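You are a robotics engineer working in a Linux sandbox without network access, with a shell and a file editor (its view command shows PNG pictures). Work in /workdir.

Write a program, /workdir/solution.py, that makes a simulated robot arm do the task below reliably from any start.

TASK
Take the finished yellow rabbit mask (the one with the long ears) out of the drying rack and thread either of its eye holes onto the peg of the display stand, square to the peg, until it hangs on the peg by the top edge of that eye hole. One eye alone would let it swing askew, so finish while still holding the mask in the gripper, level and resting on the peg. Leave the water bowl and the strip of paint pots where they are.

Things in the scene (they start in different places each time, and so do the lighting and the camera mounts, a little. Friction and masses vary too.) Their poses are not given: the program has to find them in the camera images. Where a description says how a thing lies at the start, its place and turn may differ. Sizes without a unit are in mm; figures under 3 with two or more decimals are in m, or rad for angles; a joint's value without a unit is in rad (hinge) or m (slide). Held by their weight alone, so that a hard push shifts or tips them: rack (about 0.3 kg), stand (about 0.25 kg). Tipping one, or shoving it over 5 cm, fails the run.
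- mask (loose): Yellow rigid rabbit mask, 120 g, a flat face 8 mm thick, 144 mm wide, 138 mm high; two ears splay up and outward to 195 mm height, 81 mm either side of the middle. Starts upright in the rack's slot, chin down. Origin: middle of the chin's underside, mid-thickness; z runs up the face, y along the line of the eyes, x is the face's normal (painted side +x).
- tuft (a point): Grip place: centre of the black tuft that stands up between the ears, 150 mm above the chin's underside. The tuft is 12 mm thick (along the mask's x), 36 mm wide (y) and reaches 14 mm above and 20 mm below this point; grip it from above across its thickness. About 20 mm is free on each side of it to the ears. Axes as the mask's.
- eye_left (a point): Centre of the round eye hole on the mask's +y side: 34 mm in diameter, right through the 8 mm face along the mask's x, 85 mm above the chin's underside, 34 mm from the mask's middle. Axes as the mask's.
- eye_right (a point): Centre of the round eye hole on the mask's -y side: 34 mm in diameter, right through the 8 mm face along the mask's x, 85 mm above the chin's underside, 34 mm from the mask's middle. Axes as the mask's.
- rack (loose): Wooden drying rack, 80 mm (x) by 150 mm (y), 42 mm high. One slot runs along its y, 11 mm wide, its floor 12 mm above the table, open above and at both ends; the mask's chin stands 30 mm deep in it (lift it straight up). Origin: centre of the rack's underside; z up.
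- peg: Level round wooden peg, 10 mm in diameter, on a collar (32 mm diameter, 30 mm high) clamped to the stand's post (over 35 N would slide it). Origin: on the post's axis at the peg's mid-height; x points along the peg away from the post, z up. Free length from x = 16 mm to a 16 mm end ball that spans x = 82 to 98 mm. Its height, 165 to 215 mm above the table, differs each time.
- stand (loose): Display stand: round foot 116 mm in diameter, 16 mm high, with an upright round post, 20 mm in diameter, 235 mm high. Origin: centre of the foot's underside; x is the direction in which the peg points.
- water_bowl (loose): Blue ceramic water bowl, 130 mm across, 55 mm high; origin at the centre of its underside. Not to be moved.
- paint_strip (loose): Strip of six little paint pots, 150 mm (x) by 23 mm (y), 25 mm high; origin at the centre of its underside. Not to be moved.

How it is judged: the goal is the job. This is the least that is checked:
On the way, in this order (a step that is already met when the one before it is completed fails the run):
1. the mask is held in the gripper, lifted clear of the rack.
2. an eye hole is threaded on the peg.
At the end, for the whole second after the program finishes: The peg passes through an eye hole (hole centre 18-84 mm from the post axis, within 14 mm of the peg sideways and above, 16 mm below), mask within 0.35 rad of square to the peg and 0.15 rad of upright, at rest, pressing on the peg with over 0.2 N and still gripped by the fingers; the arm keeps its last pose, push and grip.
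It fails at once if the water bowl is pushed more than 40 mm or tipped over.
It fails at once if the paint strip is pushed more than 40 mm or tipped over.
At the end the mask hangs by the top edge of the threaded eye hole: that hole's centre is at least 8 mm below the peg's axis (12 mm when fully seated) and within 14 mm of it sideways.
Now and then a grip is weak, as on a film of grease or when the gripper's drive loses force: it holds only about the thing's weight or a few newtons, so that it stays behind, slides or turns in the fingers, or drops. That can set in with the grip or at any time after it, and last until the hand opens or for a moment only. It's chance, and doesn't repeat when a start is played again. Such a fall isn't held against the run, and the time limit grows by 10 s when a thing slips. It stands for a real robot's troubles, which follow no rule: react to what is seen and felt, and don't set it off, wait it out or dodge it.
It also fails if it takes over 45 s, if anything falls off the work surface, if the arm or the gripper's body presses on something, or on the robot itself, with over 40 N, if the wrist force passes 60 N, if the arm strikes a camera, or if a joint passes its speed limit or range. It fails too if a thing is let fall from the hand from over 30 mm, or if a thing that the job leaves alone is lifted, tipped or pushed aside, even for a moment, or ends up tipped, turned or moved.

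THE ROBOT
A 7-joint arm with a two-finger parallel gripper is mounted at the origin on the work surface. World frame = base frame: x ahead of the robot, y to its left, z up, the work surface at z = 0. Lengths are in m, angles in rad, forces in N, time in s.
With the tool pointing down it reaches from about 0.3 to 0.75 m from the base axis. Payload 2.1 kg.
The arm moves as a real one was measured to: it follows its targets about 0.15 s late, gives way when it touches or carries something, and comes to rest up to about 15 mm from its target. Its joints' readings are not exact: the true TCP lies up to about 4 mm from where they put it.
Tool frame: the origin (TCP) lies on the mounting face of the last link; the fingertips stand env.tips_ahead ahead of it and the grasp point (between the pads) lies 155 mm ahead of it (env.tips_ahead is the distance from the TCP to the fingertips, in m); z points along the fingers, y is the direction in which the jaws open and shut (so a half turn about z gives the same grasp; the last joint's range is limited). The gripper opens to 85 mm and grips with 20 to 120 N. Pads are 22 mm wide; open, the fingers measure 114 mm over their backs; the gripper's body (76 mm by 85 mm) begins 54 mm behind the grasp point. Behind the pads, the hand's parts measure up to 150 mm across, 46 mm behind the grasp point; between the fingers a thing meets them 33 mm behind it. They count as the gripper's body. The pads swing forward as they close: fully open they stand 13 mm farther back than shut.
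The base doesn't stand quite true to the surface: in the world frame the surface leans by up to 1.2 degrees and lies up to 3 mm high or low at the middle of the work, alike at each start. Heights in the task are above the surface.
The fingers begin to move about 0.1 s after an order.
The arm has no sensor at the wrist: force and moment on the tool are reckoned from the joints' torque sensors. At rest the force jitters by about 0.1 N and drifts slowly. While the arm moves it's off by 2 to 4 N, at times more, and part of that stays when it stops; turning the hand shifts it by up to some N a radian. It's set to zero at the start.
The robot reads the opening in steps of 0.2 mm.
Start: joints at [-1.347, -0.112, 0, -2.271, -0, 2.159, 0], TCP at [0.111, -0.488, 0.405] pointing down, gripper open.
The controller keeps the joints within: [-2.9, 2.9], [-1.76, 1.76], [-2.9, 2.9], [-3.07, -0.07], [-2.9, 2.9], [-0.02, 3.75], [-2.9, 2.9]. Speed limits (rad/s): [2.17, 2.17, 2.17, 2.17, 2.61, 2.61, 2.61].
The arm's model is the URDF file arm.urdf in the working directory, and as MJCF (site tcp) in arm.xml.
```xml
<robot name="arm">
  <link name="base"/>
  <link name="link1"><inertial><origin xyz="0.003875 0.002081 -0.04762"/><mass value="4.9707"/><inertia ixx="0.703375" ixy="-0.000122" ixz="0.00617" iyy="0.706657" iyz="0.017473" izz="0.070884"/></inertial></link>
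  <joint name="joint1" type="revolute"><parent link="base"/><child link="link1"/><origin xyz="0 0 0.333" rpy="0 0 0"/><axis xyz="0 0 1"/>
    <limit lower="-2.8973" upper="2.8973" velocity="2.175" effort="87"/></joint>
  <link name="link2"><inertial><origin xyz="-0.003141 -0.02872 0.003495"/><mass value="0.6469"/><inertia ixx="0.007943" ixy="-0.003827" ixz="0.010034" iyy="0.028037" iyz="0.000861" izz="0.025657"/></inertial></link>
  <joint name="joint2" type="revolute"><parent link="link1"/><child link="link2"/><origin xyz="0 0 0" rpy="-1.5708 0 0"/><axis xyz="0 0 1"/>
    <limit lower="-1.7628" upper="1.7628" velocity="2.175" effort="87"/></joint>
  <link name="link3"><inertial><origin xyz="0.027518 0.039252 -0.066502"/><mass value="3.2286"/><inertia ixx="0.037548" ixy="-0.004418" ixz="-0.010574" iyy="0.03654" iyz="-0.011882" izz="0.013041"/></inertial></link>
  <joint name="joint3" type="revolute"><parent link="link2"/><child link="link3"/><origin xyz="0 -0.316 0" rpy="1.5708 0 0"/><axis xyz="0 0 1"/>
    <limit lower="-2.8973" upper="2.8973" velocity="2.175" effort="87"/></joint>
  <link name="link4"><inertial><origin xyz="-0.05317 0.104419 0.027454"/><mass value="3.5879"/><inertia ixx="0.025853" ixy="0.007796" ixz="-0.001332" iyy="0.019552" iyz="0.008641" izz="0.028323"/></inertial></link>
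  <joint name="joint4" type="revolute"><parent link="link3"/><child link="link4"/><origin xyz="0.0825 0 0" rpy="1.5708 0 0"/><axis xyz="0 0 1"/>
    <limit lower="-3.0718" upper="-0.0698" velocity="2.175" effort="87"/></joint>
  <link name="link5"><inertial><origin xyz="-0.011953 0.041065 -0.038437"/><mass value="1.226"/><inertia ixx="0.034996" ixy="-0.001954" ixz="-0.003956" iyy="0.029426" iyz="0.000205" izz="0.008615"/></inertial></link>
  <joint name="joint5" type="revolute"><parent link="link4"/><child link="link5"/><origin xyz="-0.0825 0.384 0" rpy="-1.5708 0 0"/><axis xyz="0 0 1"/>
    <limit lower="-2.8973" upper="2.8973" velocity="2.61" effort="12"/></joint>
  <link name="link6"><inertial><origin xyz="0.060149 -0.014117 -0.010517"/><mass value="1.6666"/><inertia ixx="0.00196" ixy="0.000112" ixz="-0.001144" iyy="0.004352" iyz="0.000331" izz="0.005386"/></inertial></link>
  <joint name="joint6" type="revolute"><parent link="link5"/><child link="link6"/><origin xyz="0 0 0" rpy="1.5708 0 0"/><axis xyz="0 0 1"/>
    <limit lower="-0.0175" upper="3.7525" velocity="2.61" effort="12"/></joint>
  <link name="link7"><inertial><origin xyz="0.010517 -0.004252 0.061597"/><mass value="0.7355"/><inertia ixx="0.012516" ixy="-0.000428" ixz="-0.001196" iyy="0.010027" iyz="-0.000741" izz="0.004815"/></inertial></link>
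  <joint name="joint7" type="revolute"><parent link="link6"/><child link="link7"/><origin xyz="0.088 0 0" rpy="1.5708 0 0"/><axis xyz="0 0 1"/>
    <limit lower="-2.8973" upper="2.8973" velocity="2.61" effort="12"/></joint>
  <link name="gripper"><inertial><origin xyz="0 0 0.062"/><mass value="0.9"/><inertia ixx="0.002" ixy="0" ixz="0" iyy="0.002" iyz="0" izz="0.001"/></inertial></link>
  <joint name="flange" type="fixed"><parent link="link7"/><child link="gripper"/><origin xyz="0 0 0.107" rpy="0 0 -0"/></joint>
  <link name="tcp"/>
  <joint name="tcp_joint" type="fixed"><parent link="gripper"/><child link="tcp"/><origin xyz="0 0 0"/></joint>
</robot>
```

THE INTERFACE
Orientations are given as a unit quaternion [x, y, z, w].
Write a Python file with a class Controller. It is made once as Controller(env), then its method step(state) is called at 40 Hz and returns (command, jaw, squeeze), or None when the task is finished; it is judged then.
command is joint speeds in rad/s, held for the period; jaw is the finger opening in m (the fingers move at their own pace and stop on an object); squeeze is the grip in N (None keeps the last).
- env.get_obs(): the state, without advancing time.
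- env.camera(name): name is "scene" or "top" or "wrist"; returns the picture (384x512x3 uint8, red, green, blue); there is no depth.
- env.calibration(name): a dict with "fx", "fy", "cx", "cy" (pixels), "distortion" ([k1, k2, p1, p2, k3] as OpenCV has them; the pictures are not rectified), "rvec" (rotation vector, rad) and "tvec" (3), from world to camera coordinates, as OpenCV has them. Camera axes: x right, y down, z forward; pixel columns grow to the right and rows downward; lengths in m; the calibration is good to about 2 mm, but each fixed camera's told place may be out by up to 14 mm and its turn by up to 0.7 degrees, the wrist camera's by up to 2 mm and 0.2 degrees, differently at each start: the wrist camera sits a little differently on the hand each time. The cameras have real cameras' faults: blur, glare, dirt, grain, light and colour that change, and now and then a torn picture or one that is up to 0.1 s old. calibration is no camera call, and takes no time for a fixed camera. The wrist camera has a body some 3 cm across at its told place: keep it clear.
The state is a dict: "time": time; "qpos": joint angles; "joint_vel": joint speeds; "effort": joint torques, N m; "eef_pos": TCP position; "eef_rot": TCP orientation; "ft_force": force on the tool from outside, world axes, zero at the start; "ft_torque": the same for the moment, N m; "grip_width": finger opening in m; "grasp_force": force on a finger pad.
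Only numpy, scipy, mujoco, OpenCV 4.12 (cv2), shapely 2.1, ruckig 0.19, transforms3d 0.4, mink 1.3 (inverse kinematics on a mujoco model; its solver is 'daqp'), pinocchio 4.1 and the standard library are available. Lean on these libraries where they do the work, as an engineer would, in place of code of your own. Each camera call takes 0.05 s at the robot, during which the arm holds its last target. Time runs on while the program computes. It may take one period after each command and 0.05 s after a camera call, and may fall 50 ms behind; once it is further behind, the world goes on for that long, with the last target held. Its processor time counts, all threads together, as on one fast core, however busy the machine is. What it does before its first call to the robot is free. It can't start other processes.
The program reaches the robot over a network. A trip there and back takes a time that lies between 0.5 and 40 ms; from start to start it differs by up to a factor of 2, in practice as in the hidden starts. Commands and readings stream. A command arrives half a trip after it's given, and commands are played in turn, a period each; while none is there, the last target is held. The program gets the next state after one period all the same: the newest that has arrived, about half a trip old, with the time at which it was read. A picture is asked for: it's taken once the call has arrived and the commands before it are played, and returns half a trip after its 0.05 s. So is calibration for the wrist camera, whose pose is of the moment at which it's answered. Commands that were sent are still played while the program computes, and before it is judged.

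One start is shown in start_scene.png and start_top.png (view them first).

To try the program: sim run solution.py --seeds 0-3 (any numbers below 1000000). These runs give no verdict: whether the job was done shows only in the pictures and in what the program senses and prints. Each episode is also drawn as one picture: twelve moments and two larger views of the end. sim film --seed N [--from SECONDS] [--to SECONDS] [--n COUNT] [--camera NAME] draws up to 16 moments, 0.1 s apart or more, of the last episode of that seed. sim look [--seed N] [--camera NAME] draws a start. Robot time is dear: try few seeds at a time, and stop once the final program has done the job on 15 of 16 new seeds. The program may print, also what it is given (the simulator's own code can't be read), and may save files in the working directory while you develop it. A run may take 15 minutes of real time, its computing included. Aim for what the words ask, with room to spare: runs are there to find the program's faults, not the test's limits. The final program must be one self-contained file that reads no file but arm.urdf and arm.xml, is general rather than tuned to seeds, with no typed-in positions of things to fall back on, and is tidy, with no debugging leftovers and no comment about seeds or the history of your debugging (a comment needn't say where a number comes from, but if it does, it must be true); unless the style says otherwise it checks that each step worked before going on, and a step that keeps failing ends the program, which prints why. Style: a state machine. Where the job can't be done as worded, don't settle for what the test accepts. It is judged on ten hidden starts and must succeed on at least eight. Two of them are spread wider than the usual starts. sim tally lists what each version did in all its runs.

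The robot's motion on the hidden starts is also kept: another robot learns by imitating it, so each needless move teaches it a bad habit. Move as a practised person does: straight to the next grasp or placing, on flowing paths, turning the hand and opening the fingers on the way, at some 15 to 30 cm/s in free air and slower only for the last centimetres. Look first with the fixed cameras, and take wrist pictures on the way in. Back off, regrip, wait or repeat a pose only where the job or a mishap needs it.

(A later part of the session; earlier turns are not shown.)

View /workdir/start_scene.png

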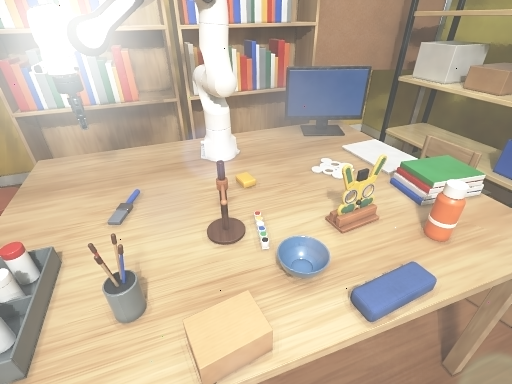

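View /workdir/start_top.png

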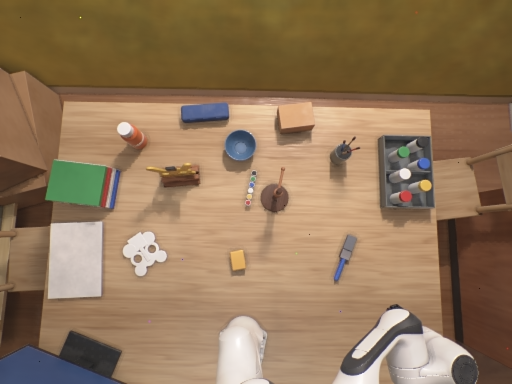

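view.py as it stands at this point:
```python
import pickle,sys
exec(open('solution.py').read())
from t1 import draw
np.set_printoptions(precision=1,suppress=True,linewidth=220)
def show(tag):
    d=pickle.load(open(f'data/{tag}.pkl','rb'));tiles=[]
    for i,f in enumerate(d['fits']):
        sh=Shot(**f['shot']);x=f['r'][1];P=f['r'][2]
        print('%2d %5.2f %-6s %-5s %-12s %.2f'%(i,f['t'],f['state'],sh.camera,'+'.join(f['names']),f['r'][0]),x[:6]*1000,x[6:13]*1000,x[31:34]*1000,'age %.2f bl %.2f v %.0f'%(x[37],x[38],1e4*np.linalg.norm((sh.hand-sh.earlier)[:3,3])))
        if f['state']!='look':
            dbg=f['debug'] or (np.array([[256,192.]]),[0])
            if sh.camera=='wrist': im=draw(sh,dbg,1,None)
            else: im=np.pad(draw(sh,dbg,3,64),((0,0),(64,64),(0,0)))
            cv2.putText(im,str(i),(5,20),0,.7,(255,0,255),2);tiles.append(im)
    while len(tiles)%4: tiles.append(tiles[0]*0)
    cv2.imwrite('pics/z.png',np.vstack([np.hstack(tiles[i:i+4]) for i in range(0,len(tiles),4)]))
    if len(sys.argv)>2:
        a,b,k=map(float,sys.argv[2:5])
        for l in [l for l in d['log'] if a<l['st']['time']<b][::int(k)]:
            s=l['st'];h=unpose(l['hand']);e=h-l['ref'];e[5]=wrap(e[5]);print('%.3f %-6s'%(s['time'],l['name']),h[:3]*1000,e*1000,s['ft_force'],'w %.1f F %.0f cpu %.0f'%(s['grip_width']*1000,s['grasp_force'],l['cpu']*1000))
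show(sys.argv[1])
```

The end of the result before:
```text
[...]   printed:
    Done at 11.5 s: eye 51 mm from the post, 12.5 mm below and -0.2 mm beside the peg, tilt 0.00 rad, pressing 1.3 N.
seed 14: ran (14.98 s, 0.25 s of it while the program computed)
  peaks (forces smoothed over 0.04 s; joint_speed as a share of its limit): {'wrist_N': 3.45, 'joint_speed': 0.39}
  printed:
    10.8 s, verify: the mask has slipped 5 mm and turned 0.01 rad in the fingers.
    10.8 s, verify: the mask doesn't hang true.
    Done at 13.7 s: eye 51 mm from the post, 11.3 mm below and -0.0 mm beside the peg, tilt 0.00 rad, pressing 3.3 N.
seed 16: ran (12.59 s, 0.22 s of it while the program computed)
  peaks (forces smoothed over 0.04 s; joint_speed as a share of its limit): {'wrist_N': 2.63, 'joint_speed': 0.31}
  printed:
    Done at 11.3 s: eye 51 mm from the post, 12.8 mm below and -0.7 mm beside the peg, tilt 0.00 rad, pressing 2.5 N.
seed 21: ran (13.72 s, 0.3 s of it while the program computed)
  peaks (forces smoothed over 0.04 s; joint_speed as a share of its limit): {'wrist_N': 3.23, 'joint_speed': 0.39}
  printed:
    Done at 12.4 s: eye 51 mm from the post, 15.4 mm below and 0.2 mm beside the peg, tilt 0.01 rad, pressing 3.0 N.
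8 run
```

```bash
cd /workdir; python view.py r14 9 11 2; cp pics/z.png pics/z2.png; python view.py r8 9.5 14 2
```

View /workdir/pics/z.png

View /workdir/pics/z2.png

```text
 0  0.18 look   top   stand        0.98 [ 564.4 -267.   162.     0.     0.   560. ] [588.4 132.6   0.1  -2.    3.8   0.  190. ] [0. 0. 0.] age 0.00 bl 0.17 v 0
 1  0.18 look   scene stand        0.98 [ 564.4 -267.   162.     0.     0.   560. ] [587.2 129.8  -0.5  -0.1   0.4   0.  190. ] [0. 0. 0.] age 0.00 bl -0.34 v 0
 2  0.18 look   top   peg          0.94 [ 564.4 -267.   162.     0.     0.   560. ] [587.7 129.6   0.1  -0.4   3.  204.4 186.2] [0. 0. 0.] age 0.00 bl 0.14 v 0
 3  0.18 look   scene peg          0.94 [ 564.4 -267.   162.     0.     0.   560. ] [588.1 129.4  -0.5   1.3  -3.3 189.5 199.8] [0. 0. 0.] age 0.00 bl -0.08 v 0
 4  0.18 look   top   peg          0.97 [ 564.4 -267.   162.     0.     0.   560. ] [587.6 129.9  -0.7   0.2   1.3 183.9 198.3] [0. 0. 0.] age 0.00 bl 0.00 v 0
 5  0.18 look   scene peg          0.96 [ 564.4 -267.   162.     0.     0.   560. ] [586.8 130.2  -0.9   1.4  -2.2 175.1 202.1] [0. 0. 0.] age 0.00 bl -0.06 v 0
 6  0.18 look   top   peg          0.96 [ 564.4 -267.   162.     0.     0.   560. ] [587.5 129.8  -0.7   0.5   1.  182.1 200.1] [0. 0. 0.] age 0.00 bl -0.01 v 0
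 7  0.18 look   scene peg          0.95 [ 564.4 -267.   162.     0.     0.   560. ] [586.6 130.2  -0.9   1.6  -1.9 173.6 202.4] [0. 0. 0.] age 0.00 bl -0.05 v 0
 8  0.18 look   scene mask         0.80 [ 561.3 -264.7  161.3    0.     1.7  564.4] [586.7 129.9  -0.5   1.4  -2.  173.9 202.5] [0. 0. 0.] age 0.00 bl -0.09 v 0
 9  2.87 descend wrist mask         0.52 [ 561.  -280.1  162.6    2.4  -10.3  560.8] [585.  119.   -0.4  -1.3  -2.2 176.5 202.7] [ 1.8  2.8 -0.9] age -0.27 bl 0.04 v 87
10  3.17 descend wrist mask         0.50 [ 560.8 -280.8  162.7    2.5  -11.   559.1] [584.8 118.6  -0.3  -1.4  -2.2 176.5 202.8] [ 1.9  3.1 -1. ] age -0.17 bl -0.21 v 70
11  5.13 lift   scene mask         0.77 [-0.   1.   4.  14.6 -1.1  0.1] [585.  118.4  -0.3  -1.5  -2.2 176.6 202.8] [ 1.8  3.2 -1. ] age -0.08 bl 0.23 v 168
12  5.26 lift   scene mask         0.81 [ 0.   0.3  2.2  2.  -1.7  0.3] [585.1 117.9  -0.4  -1.8  -2.2 176.7 202.8] [ 1.8  3.3 -1. ] age -0.17 bl 0.22 v 168
13  7.64 carry  wrist stand+peg    0.72 [ 0.1 -0.8 -0.6  3.  -5.4 -1. ] [596.1 116.4   1.2   0.7  -3.6 165.9 203.4] [-2.3  2.7 -0.6] age 0.26 bl 0.08 v 102
14  7.85 align  scene mask         0.63 [ 0.2  1.8  1.8 32.6 -5.7 -1.5] [596.  116.1   1.2   0.8  -3.4 165.8 203.4] [-2.3  3.2 -0.5] age -0.12 bl 0.29 v 59
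15  7.97 align  scene mask         0.52 [ 0.2 -0.2  0.4  2.3 -5.3 -0.6] [595.9 115.9   1.3   0.8  -3.1 165.9 203.3] [-2.4  3.6 -0.5] age -0.23 bl 0.18 v 59
16  8.18 align  wrist stand+peg    0.82 [ 0.3  0.1 -0.3  1.5 -6.7 -0.4] [594.8 117.2  -0.3   0.5  -1.4 166.7 204.9] [-2.2  2.7  0.6] age 0.29 bl -0.08 v 35
17  9.22 thread wrist stand+peg    0.82 [ 0.4  0.2 -0.4  1.  -7.  -0.2] [594.8 117.5  -0.6  -0.   -1.  165.4 205.1] [-2.3  2.1  1.2] age 0.10 bl -0.41 v 58
18 10.75 verify scene mask         0.70 [ 0.4  5.1  1.6 10.2 -8.5 -0.2] [594.5 117.6  -0.6  -0.   -0.9 165.4 205.1] [-2.2  2.3  1.2] age 0.00 bl 0.33 v 0
19 11.58 unseat scene mask         0.79 [ 0.4  5.4  0.1 10.9 -8.9  0. ] [594.5 117.6  -0.6  -0.   -0.9 165.4 205.1] [-2.1  2.3  1.2] age 0.01 bl 0.22 v 26
20 11.71 unseat scene mask         0.75 [ 0.4  5.2  1.3  8.9 -9.  -0.1] [594.5 117.6  -0.6  -0.   -0.9 165.4 205.1] [-2.1  2.3  1.2] age 0.05 bl 0.32 v 26
21 11.92 unseat wrist stand+peg    0.87 [ 0.5  6.1  0.7  8.7 -9.   0.1] [594.7 117.6  -0.6   0.2  -1.  165.6 205. ] [-2.5  1.6  1.6] age 0.00 bl 0.04 v 0
22 13.43 verify scene mask         0.82 [ 0.4  6.9 -0.8  9.1 -9.2  0.3] [594.7 117.6  -0.6   0.2  -1.  165.6 205. ] [-2.5  1.6  1.6] age 0.00 bl 0.23 v 0
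23 13.55 verify scene mask         0.79 [ 0.5  6.3  0.4  8.1 -9.2  0.2] [594.7 117.6  -0.6   0.2  -1.  165.6 205. ] [-2.5  1.6  1.6] age -0.00 bl 0.27 v 0
9.008 thread [684.1  94.9 270.1] [ 7.6  1.4  0.8 -3.1 -1.7  3.1] [-0.4  1.4 -2.4] w 10.8 F 79 cpu 10
9.142 thread [676.6  93.4 269.4] [ 2.8  0.3  0.  -3.1 -1.   2.5] [ 0.2  0.5 -2.6] w 10.8 F 79 cpu 1
9.192 thread [674.2  92.9 269.4] [ 3.1  0.3  0.1 -3.1 -1.1  2.3] [-0.1  0.9 -2.5] w 10.8 F 79 cpu 8
9.242 thread [672.3  92.6 269.7] [ 3.9  0.4  0.4 -3.  -1.6  2.3] [ 0.4  0.5 -1.9] w 10.8 F 79 cpu 1
9.292 thread [670.5  92.4 269.8] [ 4.9  0.6  1.2 -2.9 -2.2  2.4] [-0.2  0.6 -1. ] w 10.8 F 79 cpu 1
9.342 thread [668.7  92.1 269.7] [ 5.8  0.6  2.1 -2.8 -2.6  2.5] [-0.3  0.7 -1.5] w 10.8 F 79 cpu 0
9.392 thread [666.6  91.8 269.4] [ 6.4  0.6  2.8 -2.8 -2.5  2.6] [-0.3  0.5 -1.7] w 10.8 F 79 cpu 1
9.442 thread [664.4  91.5 268.7] [ 6.9  0.6  3.  -2.9 -2.3  2.8] [ 0.3 -0.  -1. ] w 10.8 F 79 cpu 1
9.492 thread [662.   91.2 267.4] [ 6.7  0.5  2.8 -2.9 -1.9  3. ] [-0.   0.4 -1. ] w 10.8 F 79 cpu 0
9.542 seat   [659.4  90.8 265.9] [ 5.4  0.2  1.9 -3.  -1.2  3.1] [-0.3  0.8 -1.8] w 10.8 F 79 cpu 0
9.592 seat   [656.9  90.5 264.5] [ 3.2 -0.1  1.  -3.1 -0.5  3.1] [-0.4  0.8 -1.5] w 10.8 F 79 cpu 0
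9.642 seat   [654.5  90.1 263.3] [ 0.8 -0.4  0.4 -3.1  0.   3.1] [-1.   0.4 -1.5] w 10.8 F 79 cpu 1
9.692 seat   [653.   89.9 262.6] [-0.7 -0.6  0.3 -3.2  0.3  3.1] [-1.9  0.4 -1.3] w 10.8 F 79 cpu 1
9.742 seat   [652.7  89.9 262.5] [-1.  -0.6  0.7 -3.1  0.2  3.1] [-1.3  0.5 -0.6] w 10.8 F 79 cpu 0
9.792 seat   [652.9  89.9 262.5] [-0.8 -0.6  1.3 -3.  -0.7  3.1] [-1.2  0.5 -0.9] w 10.8 F 79 cpu 1
9.842 seat   [653.   89.9 262.4] [-0.7 -0.6  1.9 -3.  -1.1  3.1] [-1.   0.8 -1. ] w 10.8 F 79 cpu 0
9.892 seat   [653.   89.9 262.2] [-0.7 -0.6  2.2 -2.9 -1.2  3.1] [-1.   0.7 -1.2] w 10.8 F 79 cpu 0
9.942 seat   [652.9  89.9 261.8] [-0.8 -0.6  2.4 -3.  -1.2  3.1] [-1.3  0.6 -1. ] w 10.8 F 79 cpu 2
9.992 seat   [652.8  89.9 261.2] [-0.9 -0.6  2.4 -3.  -1.1  3.1] [-1.5  0.9 -1.1] w 10.8 F 79 cpu 0
10.042 seat   [652.6  89.9 260.5] [-1.1 -0.7  2.4 -3.  -1.   3.2] [-1.4  1.2 -1.2] w 10.8 F 79 cpu 0
10.092 seat   [652.5  89.8 259.9] [-1.2 -0.7  2.4 -3.  -0.9  3.2] [-0.9  0.9 -1.3] w 10.8 F 79 cpu 0
10.142 seat   [652.4  89.8 259.4] [-1.3 -0.7  2.4 -3.  -1.1  3.2] [-1.2  0.   0.6] w 10.8 F 79 cpu 0
10.192 seat   [652.5  89.8 259.3] [-1.2 -0.7  2.9 -2.9 -1.8  3.1] [-1.  -0.1  0. ] w 10.8 F 79 cpu 0
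10.242 seat   [652.6  89.8 259.2] [-1.1 -0.7  3.4 -2.8 -2.1  3.1] [-1.1 -0.   0.7] w 10.8 F 79 cpu 0
10.292 verify [652.7  89.8 259.1] [-1.  -0.7  3.6 -2.8 -2.5  3.1] [-1.1 -0.1  1. ] w 10.8 F 79 cpu 1
10.342 verify [652.8  89.9 258.9] [-0.9 -0.7  3.5 -2.7 -3.   3.1] [-0.8 -0.4  1.1] w 10.8 F 79 cpu 0
10.392 verify [652.9  89.9 258.7] [-0.8 -0.7  3.2 -2.6 -3.7  3.1] [-0.9 -0.3  1.1] w 10.8 F 79 cpu 0
10.442 verify [652.9  89.9 258.6] [-0.7 -0.6  3.2 -2.6 -4.   3.1] [-0.8 -0.6  0.3] w 10.8 F 79 cpu 0
10.492 verify [652.9  89.9 258.6] [-0.7 -0.6  3.2 -2.6 -4.   3.1] [-0.7 -0.3  0.2] w 10.8 F 79 cpu 1
10.542 verify [652.9  89.9 258.6] [-0.7 -0.6  3.2 -2.6 -4.   3.1] [-0.9 -0.5  0.3] w 10.8 F 79 cpu 9
10.675 verify [652.9  89.9 258.6] [-0.7 -0.6  3.2 -2.6 -4.   3.1] [-0.9 -0.2  0.3] w 10.8 F 79 cpu 4
10.725 verify [652.9  89.9 258.6] [-0.7 -0.6  3.2 -2.6 -4.   3.1] [-0.7 -0.4  0.4] w 10.8 F 79 cpu 8
10.775 verify [652.9  89.9 258.6] [-0.7 -0.6  3.2 -2.6 -4.   3.1] [-0.8 -0.5  0.3] w 10.8 F 79 cpu 0
10.825 verify [652.9  89.9 258.6] [-0.7 -0.6  3.2 -2.6 -4.   3.1] [-0.9 -0.3  0.3] w 10.8 F 79 cpu 0
10.875 unseat [652.9  89.9 258.6] [-0.8 -0.6  3.1 -2.5 -4.   3.1] [-0.9 -0.2  0.4] w 10.8 F 79 cpu 2
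10.925 unseat [652.9  89.9 258.6] [-0.8 -0.3  2.4 -1.8 -4.   3.1] [-0.8 -0.2  0.3] w 10.8 F 79 cpu 2
10.975 unseat [652.9  89.9 258.6] [-0.8  0.4  1.2 -0.7 -4.   3.1] [-0.8 -0.5  0.3] w 10.8 F 79 cpu 1
 0  0.17 look   top   stand        0.98 [493.9 291.  162.    0.    0.  520. ] [ 425.5 -121.8   -0.1   12.    -1.3    0.   190. ] [0. 0. 0.] age 0.00 bl 0.04 v 0
 1  0.17 look   scene stand        0.97 [493.9 291.  162.    0.    0.  520. ] [ 429.7 -118.4   -2.5    9.8   -3.1    0.   190. ] [0. 0. 0.] age 0.00 bl -0.41 v 0
 2  0.17 look   top   peg          0.99 [493.9 291.  162.    0.    0.  520. ] [ 429.9 -118.5   -2.1   11.2   -2.1  -69.4  176.1] [0. 0. 0.] age 0.00 bl -0.17 v 0
 3  0.17 look   scene peg          0.97 [493.9 291.  162.    0.    0.  520. ] [ 429.6 -118.8   -2.2   10.5   -2.2  -80.2  175.7] [0. 0. 0.] age 0.00 bl -0.27 v 0
 4  0.17 look   top   peg          0.99 [493.9 291.  162.    0.    0.  520. ] [ 429.8 -118.4   -2.3   10.4   -2.4  -62.9  183.8] [0. 0. 0.] age 0.00 bl -0.22 v 0
 5  0.17 look   scene peg          0.97 [493.9 291.  162.    0.    0.  520. ] [ 429.2 -118.8   -2.3   10.9   -1.3  -77.9  176.7] [0. 0. 0.] age 0.00 bl -0.24 v 0
 6  0.17 look   top   peg          0.94 [493.9 291.  162.    0.    0.  520. ] [ 429.1 -118.    -3.     7.    -5.1  -31.6  213.1] [0. 0. 0.] age 0.00 bl -0.29 v 0
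 7  0.17 look   scene peg          0.50 [493.9 291.  162.    0.    0.  520. ] [ 429.4 -117.9   -3.     7.2   -5.3  -27.4  214.6] [0. 0. 0.] age 0.00 bl 0.26 v 0
 8  0.17 look   scene mask         0.93 [486.3 297.5 162.9  -1.4  -3.2 590.1] [ 430.9 -119.5   -2.9   10.2   -2.4  -80.6  175.6] [0. 0. 0.] age 0.00 bl -0.36 v 0
 9  4.36 descend wrist mask         0.78 [480.3 301.8 161.1  -3.1   5.4 590.8] [ 429.9 -119.1   -2.3   10.2   -2.1  -80.5  175.6] [-0.3  0.6  0.8] age 0.08 bl 0.09 v 100
10  4.66 descend wrist mask         0.68 [481.  303.1 160.8  -1.7   6.8 599.4] [ 430.4 -118.3   -2.5   10.4   -2.3  -80.8  175.6] [0.2 0.8 1.1] age -0.07 bl 0.14 v 73
11  6.58 lift   scene mask         0.72 [  -0.     0.4    1.3   12.6    2.  3140.6] [ 430.2 -118.6   -2.4   10.2   -2.1  -80.5  175.6] [0.1 0.7 1.1] age 0.01 bl 0.01 v 167
12  6.71 lift   scene mask         0.73 [  -0.     0.7    1.6    0.6    1.  3140.9] [ 430.2 -118.6   -2.4   10.3   -2.2  -80.6  175.6] [0.1 0.7 1.1] age 0.03 bl 0.01 v 167
13  8.98 carry  wrist stand+peg    0.43 [  -0.     0.4    2.     1.     0.2 3140.7] [ 429.4 -119.    -1.7    4.5   -3.6  -87.1  176.1] [-0.5  0.8 -0.2] age -0.01 bl 0.21 v 105
14  9.11 carry  wrist stand+peg    0.59 [  -0.     0.8    1.8    0.7    0.8 3140.8] [ 428.9 -116.7   -1.5   12.    -2.2 -121.2  180.4] [-0.2  0.7  0.3] age -0.03 bl 0.47 v 105
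15  9.32 align  scene mask         0.79 [  -0.    -1.1    3.6    3.7    1.5 3141.3] [ 428.4 -116.    -1.4   12.    -2.3 -121.   180.4] [ 0.4 -0.2  0.4] age 0.09 bl 0.00 v 57
16  9.44 align  scene mask         0.78 [   0.     0.5    2.     1.3    1.4 3141.1] [ 427.8 -115.6   -1.3   12.2   -2.1 -120.9  180.7] [ 1.  -0.8  0.8] age 0.17 bl 0.01 v 57
17  9.65 align  wrist stand+peg    0.76 [   0.     0.5    2.1    1.3    1.2 3141.1] [ 427.9 -115.8   -0.9   11.7   -0.3 -120.8  181.2] [ 1.2 -0.7  0.5] age 0.03 bl 0.49 v 17
18 10.63 thread wrist stand+peg    0.72 [   0.     0.5    2.3    1.6    1.1 3141.1] [ 428.2 -115.7   -0.4    9.8   -3.7 -123.2  179.3] [ 1.3 -0.6  0.6] age 0.05 bl -0.60 v 52
19 12.18 seat   scene mask         0.75 [   0.     0.9    2.9   -3.     1.5 3141.3] [ 428.2 -115.8   -0.4    9.8   -3.8 -123.1  179.3] [ 1.2 -0.5  0.6] age 0.00 bl 0.01 v 12
20 12.31 seat   scene mask         0.74 [   0.     0.5    2.3    1.2    1.3 3141.4] [ 428.2 -116.    -0.4    9.9   -3.8 -123.1  179.3] [ 1.3 -0.3  0.6] age 0.02 bl -0.02 v 12
21 12.86 seat   scene mask         0.74 [   0.     0.6    2.8   -2.8    1.8 3141.7] [ 428.2 -116.    -0.4    9.9   -3.9 -123.   179.3] [ 1.3 -0.3  0.6] age 0.00 bl 0.05 v 11
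22 12.98 seat   scene mask         0.75 [   0.     0.5    2.3    1.1    1.7 3141.7] [ 428.2 -116.1   -0.4    9.9   -3.9 -123.1  179.3] [ 1.3 -0.2  0.7] age 0.01 bl 0.04 v 11
23 13.48 seat   scene mask         0.74 [   0.     0.7    2.8   -5.3    2.1 3141.9] [ 428.2 -116.1   -0.4    9.9   -4.  -123.   179.3] [ 1.4 -0.2  0.7] age 0.00 bl 0.03 v 1
24 13.61 seat   scene mask         0.74 [   0.     0.5    2.3    0.8    2.1 3141.9] [ 428.2 -116.1   -0.4    9.9   -4.  -123.   179.3] [ 1.4 -0.2  0.7] age 0.00 bl 0.02 v 1
25 16.43 withdraw wrist stand+peg    0.81 [   0.     0.5    2.3    0.9    2.1 3141.9] [ 428.5 -117.8   -0.4    6.    -1.6 -118.7  180.9] [ 1.4 -0.2  0.7] age 0.00 bl 0.37 v 0
26 16.64 align  scene mask         0.79 [   0.     0.3    1.5   -4.2    2.4 3142.3] [ 428.5 -117.8   -0.4    6.    -1.7 -118.6  180.9] [ 1.4 -0.2  0.7] age 0.00 bl 0.03 v 1
27 16.77 align  scene mask         0.79 [   0.     0.5    2.3    0.7    2.4 3142.2] [ 428.7 -117.7   -0.5    6.    -1.9 -118.7  180.8] [ 1.2 -0.4  0.6] age -0.00 bl 0.09 v 1
28 16.98 align  wrist stand+peg    0.77 [   0.     0.5    2.3    0.7    2.4 3142.2] [ 428.7 -117.7   -0.6    5.6   -1.5 -119.1  180.9] [ 1.2 -0.4  0.6] age 0.00 bl 0.38 v 1
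29 17.93 thread wrist stand+peg    0.75 [   0.     0.5    2.3    0.7    2.4 3142.4] [ 428.6 -117.7   -0.6    2.6   -2.3 -122.   179.8] [ 1.1 -0.1  0.7] age 0.23 bl -0.40 v 45
30 19.51 seat   scene mask         0.75 [   0.     0.5    2.3   -3.1    2.6 3142.6] [ 428.5 -117.8   -0.6    2.6   -2.4 -122.   179.8] [ 1.1 -0.1  0.7] age -0.00 bl -0.06 v 12
31 19.63 seat   scene mask         0.75 [   0.     0.5    2.3    0.6    2.6 3142.6] [ 428.5 -117.7   -0.6    2.6   -2.4 -122.   179.8] [ 1.2 -0.1  0.7] age 0.00 bl -0.03 v 12
32 20.16 seat   scene mask         0.74 [   0.     0.5    2.6   -1.     3.  3142.8] [ 428.5 -117.8   -0.6    2.6   -2.4 -122.   179.8] [ 1.2 -0.1  0.7] age 0.00 bl 0.00 v 9
33 20.28 seat   scene mask         0.74 [   0.     0.5    2.3    0.6    3.  3142.8] [ 428.5 -117.8   -0.6    2.6   -2.4 -122.1  179.8] [ 1.2 -0.1  0.8] age 0.01 bl -0.01 v 9
34 20.78 seat   scene mask         0.73 [   0.     0.7    2.7   -4.4    3.2 3142.8] [ 428.5 -117.8   -0.6    2.6   -2.5 -122.   179.8] [ 1.2 -0.1  0.8] age 0.00 bl 0.03 v 5
35 20.91 seat   scene mask         0.72 [   0.     0.5    2.3    0.5    3.2 3142.9] [ 428.5 -117.8   -0.6    2.6   -2.5 -122.   179.8] [ 1.3 -0.1  0.8] age 0.01 bl 0.02 v 5
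9.550 align  [560.5 -96.6 239.6] [ 0.9  2.3 -2.1  1.5 -2.4 13.5] [ 6.   9.7 -3.2] w 11.2 F 78 cpu 4
9.600 align  [560.1 -97.6 241.5] [ 1.3  1.4 -0.4  1.4 -2.6  5.4] [ 6.8  9.  -2.6] w 11.2 F 78 cpu 19
9.650 thread [559.8 -98.5 242.9] [ 2.3  0.4  1.   1.3 -3.  -0.8] [ 6.1  8.8 -1.9] w 11.2 F 78 cpu 2
9.700 thread [559.4 -99.1 243.5] [ 3.6 -0.2  1.4  1.2 -2.9 -3.6] [ 6.2  8.2 -2. ] w 11.2 F 78 cpu 0
9.750 thread [559.1 -99.2 243.4] [ 5.7 -0.5  0.9  1.1 -2.5 -3.9] [ 7.   8.1 -2. ] w 11.2 F 78 cpu 0
9.800 thread [557.9 -99.  242.7] [ 8.1 -0.6  0.1  1.4 -0.7 -3.9] [ 7.2  8.1 -1.4] w 11.2 F 78 cpu 0
9.850 thread [555.9 -98.6 241.9] [10.3 -0.6 -0.7  1.8  1.7 -3.9] [ 6.9  8.2 -2. ] w 11.2 F 78 cpu 1
9.900 thread [553.1 -98.1 241.5] [11.7 -0.6 -1.   2.1  3.9 -3.9] [ 8.1  8.  -1.7] w 11.2 F 78 cpu 0
9.950 thread [549.  -97.5 241.3] [11.8 -0.4 -1.2  2.4  6.  -3.9] [ 7.7  8.4 -1.6] w 11.2 F 78 cpu 2
10.000 thread [544.1 -96.8 241.3] [10.4 -0.1 -1.2  2.6  7.1 -3.4] [ 6.5  8.2 -2.3] w 11.2 F 78 cpu 1
10.050 thread [539.  -96.3 241.4] [ 8.2  0.1 -1.1  2.6  7.2 -2.9] [ 5.3  7.9 -2. ] w 11.2 F 78 cpu 0
10.100 thread [534.3 -95.9 241.7] [ 6.2  0.2 -0.8  2.5  6.7 -2.4] [ 4.7  8.4 -1.4] w 11.2 F 78 cpu 0
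10.150 thread [530.2 -95.6 242.1] [ 4.9  0.1 -0.3  2.3  5.7 -2. ] [ 4.8  7.4 -2. ] w 11.2 F 78 cpu 0
10.200 thread [527.2 -95.4 242.6] [ 4.6  0.   0.1  2.   4.3 -1.9] [ 5.6  7.5 -1.4] w 11.2 F 78 cpu 0
10.250 thread [524.9 -95.1 242.8] [ 5.  -0.   0.3  1.7  2.7 -1.8] [ 6.   7.4 -1.2] w 11.2 F 78 cpu 0
10.300 thread [522.5 -94.7 242.6] [ 5.4  0.1  0.1  1.6  2.  -1.9] [ 6.4  7.  -2. ] w 11.2 F 78 cpu 0
10.350 thread [520.1 -94.3 242.2] [ 5.6  0.2 -0.3  1.6  2.  -1.9] [ 6.6  6.9 -1.9] w 11.2 F 78 cpu 0
10.400 thread [517.5 -93.8 241.7] [ 5.8  0.3 -0.8  1.6  2.2 -2. ] [ 6.1  6.8 -1.8] w 11.2 F 78 cpu 0
10.533 thread [510.6 -92.9 241.7] [ 1.6  0.8 -0.8  1.6  2.4 -2.6] [ 6.4  7.  -1.5] w 11.2 F 78 cpu 4
10.583 thread [508.2 -92.7 242. ] [ 1.9  0.7 -0.5  1.5  1.8 -2.7] [ 6.1  7.3 -1.4] w 11.2 F 78 cpu 13
10.633 thread [506.4 -92.6 242.5] [ 2.9  0.5 -0.   1.3  0.6 -2.8] [ 6.5  7.5 -0.7] w 11.2 F 78 cpu 1
10.683 thread [504.8 -92.4 242.9] [ 4.1  0.3  0.7  1.1 -0.4 -2.5] [ 6.8  7.2 -0.4] w 11.2 F 78 cpu 1
10.733 thread [503.1 -92.3 243. ] [ 5.1  0.1  1.7  1.1 -0.6 -1.9] [ 7.   7.  -0.7] w 11.2 F 78 cpu 1
10.783 thread [501.1 -92.  242.8] [ 5.9 -0.1  2.6  1.2 -0.3 -1.4] [ 7.7  7.4 -0.9] w 11.2 F 78 cpu 0
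10.833 thread [498.9 -91.8 242.3] [ 6.4 -0.3  3.   1.3  0.2 -1.2] [ 7.8  6.6 -0.5] w 11.2 F 78 cpu 1
10.883 thread [496.5 -91.4 241.1] [ 6.7 -0.3  2.8  1.4  0.6 -1. ] [ 7.5  6.5 -1.3] w 11.2 F 78 cpu 0
10.933 thread [493.9 -91.  239.6] [ 6.7 -0.3  2.3  1.5  1.2 -0.7] [ 7.2  6.4 -1.2] w 11.2 F 78 cpu 0
10.983 thread [491.2 -90.5 238.1] [ 5.8 -0.1  1.6  1.6  1.8 -0.4] [ 7.5  7.  -1. ] w 11.2 F 78 cpu 0
11.033 seat   [488.4 -90.  236.8] [ 3.8  0.3  0.7  1.7  2.2 -0.4] [ 7.1  7.3 -0.3] w 11.2 F 78 cpu 0
11.083 seat   [485.9 -89.6 235.7] [ 1.3  0.7  0.1  1.7  2.2 -0.4] [ 6.6  7.  -1.2] w 11.2 F 78 cpu 1
11.133 seat   [484.  -89.2 235.1] [-0.6  1.1  0.   1.6  2.  -0.5] [ 6.2  7.6 -2.1] w 11.2 F 78 cpu 0
11.183 seat   [483.3 -89.1 235. ] [-1.3  1.2  0.5  1.5  1.6 -0.5] [ 6.   8.  -1.8] w 11.2 F 78 cpu 0
11.233 seat   [483.5 -89.2 235. ] [-1.1  1.1  1.2  1.3  0.6 -0.5] [ 7.   8.  -1.8] w 11.2 F 78 cpu 0
11.283 seat   [483.8 -89.2 235. ] [-0.8  1.1  1.8  1.2 -0.2 -0.5] [ 7.   8.  -1.6] w 11.2 F 78 cpu 0
11.333 seat   [483.9 -89.2 234.7] [-0.7  1.1  2.1  1.1 -0.4 -0.5] [ 7.   8.  -1.5] w 11.2 F 78 cpu 0
11.383 seat   [483.9 -89.2 234.3] [-0.7  1.   2.3  1.2 -0.4 -0.5] [ 7.1  7.9 -1.8] w 11.2 F 78 cpu 1
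11.433 seat   [483.9 -89.2 233.6] [-0.7  1.   2.2  1.2 -0.2 -0.5] [ 6.6  8.3 -2. ] w 11.2 F 78 cpu 0
11.483 seat   [483.9 -89.2 232.9] [-0.7  1.   2.   1.2  0.  -0.5] [ 6.8  8.  -2.5] w 11.2 F 78 cpu 2
11.533 seat   [483.9 -89.2 232.1] [-0.7  1.   1.8  1.3  0.2 -0.5] [ 6.6  7.6 -2.5] w 11.2 F 78 cpu 1
11.583 seat   [483.9 -89.2 231.3] [-0.7  1.   1.7  1.3  0.4 -0.5] [ 7.   7.4 -2.4] w 11.2 F 78 cpu 0
11.633 seat   [484.  -89.3 230.6] [-0.6  1.   1.6  1.3  0.5 -0.5] [ 7.1  7.5 -2.3] w 11.2 F 78 cpu 0
11.683 seat   [484.  -89.3 230. ] [-0.6  1.   1.5  1.3  0.6 -0.5] [ 7.   7.3 -2.2] w 11.2 F 78 cpu 0
11.733 seat   [484.1 -89.3 229.4] [-0.6  1.   1.5  1.3  0.6 -0.5] [ 7.3  7.5 -2.1] w 11.2 F 78 cpu 0
11.783 seat   [484.1 -89.3 228.8] [-0.5  1.   1.6  1.3  0.6 -0.5] [ 7.1  7.3 -1.9] w 11.2 F 78 cpu 0
11.833 seat   [484.1 -89.3 228.2] [-0.5  0.9  1.6  1.3  0.6 -0.5] [ 6.9  7.  -2. ] w 11.2 F 78 cpu 0
11.883 seat   [484.1 -89.3 227.7] [-0.5  0.9  1.6  1.3  0.6 -0.5] [ 6.9  7.2 -2. ] w 11.2 F 78 cpu 0
11.933 seat   [484.1 -89.3 227.1] [-0.6  0.9  1.7  1.3  0.6 -0.5] [ 6.9  7.  -2.1] w 11.2 F 78 cpu 0
11.983 seat   [484.1 -89.3 226.5] [-0.6  0.9  1.4  1.3  0.6 -0.5] [ 6.9  7.  -1.8] w 11.2 F 78 cpu 13
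12.108 seat   [484.1 -89.3 225. ] [-0.6  0.9 -0.1  1.3  0.6 -0.6] [ 6.5  6.8 -2.1] w 11.2 F 78 cpu 5
12.158 seat   [484.1 -89.3 224.5] [-0.6  0.9 -0.6  1.3  0.6 -0.6] [ 6.   6.6 -2.2] w 11.2 F 78 cpu 10
12.208 seat   [484.1 -89.3 224.4] [-0.6  0.9 -0.7  1.3  0.8 -0.6] [ 6.4  6.9 -2.2] w 11.2 F 78 cpu 3
12.258 seat   [484.1 -89.3 224.4] [-0.6  0.9 -0.7  1.3  0.8 -0.6] [ 6.5  6.8 -2.1] w 11.2 F 78 cpu 10
12.308 seat   [484.1 -89.3 224.4] [-0.6  0.9 -0.7  1.3  0.8 -0.6] [ 6.8  6.9 -1.6] w 11.2 F 78 cpu 0
12.358 seat   [484.1 -89.3 224.4] [-0.6  0.9 -0.4  1.3  0.8 -0.5] [ 6.8  6.8 -1.9] w 11.2 F 78 cpu 0
12.408 seat   [484.1 -89.3 224.4] [-0.6  0.9  0.2  1.4  0.8 -0.5] [ 6.3  6.8 -2.1] w 11.2 F 78 cpu 0
12.458 seat   [484.1 -89.3 224.4] [-0.6  0.9  0.8  1.4  0.7 -0.5] [ 6.6  6.9 -1.7] w 11.2 F 78 cpu 0
12.508 seat   [484.1 -89.3 224.4] [-0.6  0.9  1.4  1.4  0.8 -0.5] [ 6.6  6.7 -1.8] w 11.2 F 78 cpu 1
12.558 seat   [484.  -89.3 224.3] [-0.7  0.9  1.9  1.5  1.  -0.5] [ 6.5  6.9 -1.7] w 11.2 F 78 cpu 1
12.608 seat   [483.9 -89.3 224. ] [-0.7  0.9  2.1  1.6  1.3 -0.5] [ 6.4  6.7 -1.7] w 11.2 F 78 cpu 0
12.658 seat   [483.9 -89.3 223.4] [-0.7  0.9  1.9  1.6  1.2 -0.5] [ 6.4  6.9 -1.6] w 11.2 F 78 cpu 9
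12.783 seat   [484.  -89.3 221.6] [-0.7  0.9  0.1  1.5  0.7 -0.5] [ 7.2  7.  -2.1] w 11.2 F 78 cpu 1
12.833 seat   [484.  -89.3 220.9] [-0.6  0.9 -0.6  1.5  0.8 -0.5] [ 7.   6.9 -2. ] w 11.2 F 78 cpu 7
12.883 seat   [484.  -89.3 220.7] [-0.6  0.9 -0.8  1.5  1.  -0.5] [ 6.5  7.  -1.5] w 11.2 F 78 cpu 4
12.933 seat   [484.  -89.3 220.8] [-0.6  0.9 -0.8  1.5  1.  -0.5] [ 6.9  7.1 -1.8] w 11.2 F 78 cpu 11
12.983 seat   [484.  -89.3 220.8] [-0.6  0.9 -0.8  1.5  1.  -0.5] [ 6.8  7.1 -1.6] w 11.2 F 78 cpu 0
13.033 seat   [484.  -89.3 220.8] [-0.6  0.9 -0.5  1.6  1.  -0.5] [ 7.   7.3 -1.6] w 11.2 F 78 cpu 1
13.083 seat   [484.  -89.3 220.8] [-0.7  0.9  0.1  1.6  0.9 -0.4] [ 6.7  6.9 -1.7] w 11.2 F 78 cpu 0
13.133 seat   [484.  -89.3 220.8] [-0.7  0.9  0.7  1.6  0.8 -0.4] [ 6.8  7.  -1.9] w 11.2 F 78 cpu 0
13.183 seat   [484.  -89.3 220.8] [-0.7  0.8  1.3  1.7  0.8 -0.4] [ 7.   7.1 -1.8] w 11.2 F 78 cpu 1
13.233 seat   [484.  -89.3 220.7] [-0.7  0.8  1.9  1.7  0.7 -0.3] [ 6.9  7.1 -1.6] w 11.2 F 78 cpu 0
13.283 seat   [484.1 -89.3 220.7] [-0.7  0.8  2.1  1.7  0.7 -0.3] [ 6.6  7.4 -0.7] w 11.2 F 78 cpu 14
13.408 seat   [484.2 -89.3 220.5] [-0.5  0.8  2.   1.6 -0.1 -0.3] [6.3 7.1 0.6] w 11.2 F 78 cpu 4
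13.458 seat   [484.3 -89.3 220.5] [-0.4  0.8  2.   1.5 -0.5 -0.3] [6.4 7.3 0.3] w 11.2 F 78 cpu 13
13.508 seat   [484.3 -89.3 220.5] [-0.4  0.8  2.   1.5 -0.6 -0.3] [6.6 7.2 0.3] w 11.2 F 78 cpu 4
13.558 seat   [484.3 -89.3 220.5] [-0.4  0.8  2.   1.5 -0.6 -0.3] [6.5 7.1 0.5] w 11.2 F 78 cpu 9
13.608 withdraw [484.3 -89.3 220.5] [-0.4  0.8  2.   1.5 -0.6 -0.3] [6.5 7.1 0.3] w 11.2 F 78 cpu 0
13.658 withdraw [484.3 -89.3 220.5] [-0.4  0.8  1.7  1.5 -0.6 -0.3] [6.3 7.2 0.5] w 11.2 F 78 cpu 1
13.708 withdraw [484.3 -89.3 220.5] [-0.4  0.8  0.6  1.5 -0.6 -0.3] [6.5 7.1 0.5] w 11.2 F 78 cpu 1
13.758 withdraw [484.3 -89.3 220.5] [-0.3  0.8 -0.9  1.5 -0.7 -0.2] [6.5 7.1 0.4] w 11.2 F 78 cpu 0
13.808 withdraw [484.4 -89.3 220.6] [-0.3  0.8 -2.4  1.5 -0.8 -0.2] [ 6.6  7.3 -0. ] w 11.2 F 78 cpu 2
13.858 withdraw [484.5 -89.4 220.9] [-0.1  0.8 -3.5  1.5 -1.6 -0.2] [ 7.   7.1 -2.6] w 11.2 F 78 cpu 0
13.908 withdraw [484.8 -89.4 221.5] [ 0.2  0.7 -4.4  1.2 -2.8 -0.1] [ 7.3  7.2 -2.5] w 11.2 F 78 cpu 0
13.958 withdraw [485.1 -89.5 222.4] [ 0.5  0.7 -5.1  1.  -4.2 -0.1] [ 7.1  7.2 -2.5] w 11.2 F 78 cpu 0
```

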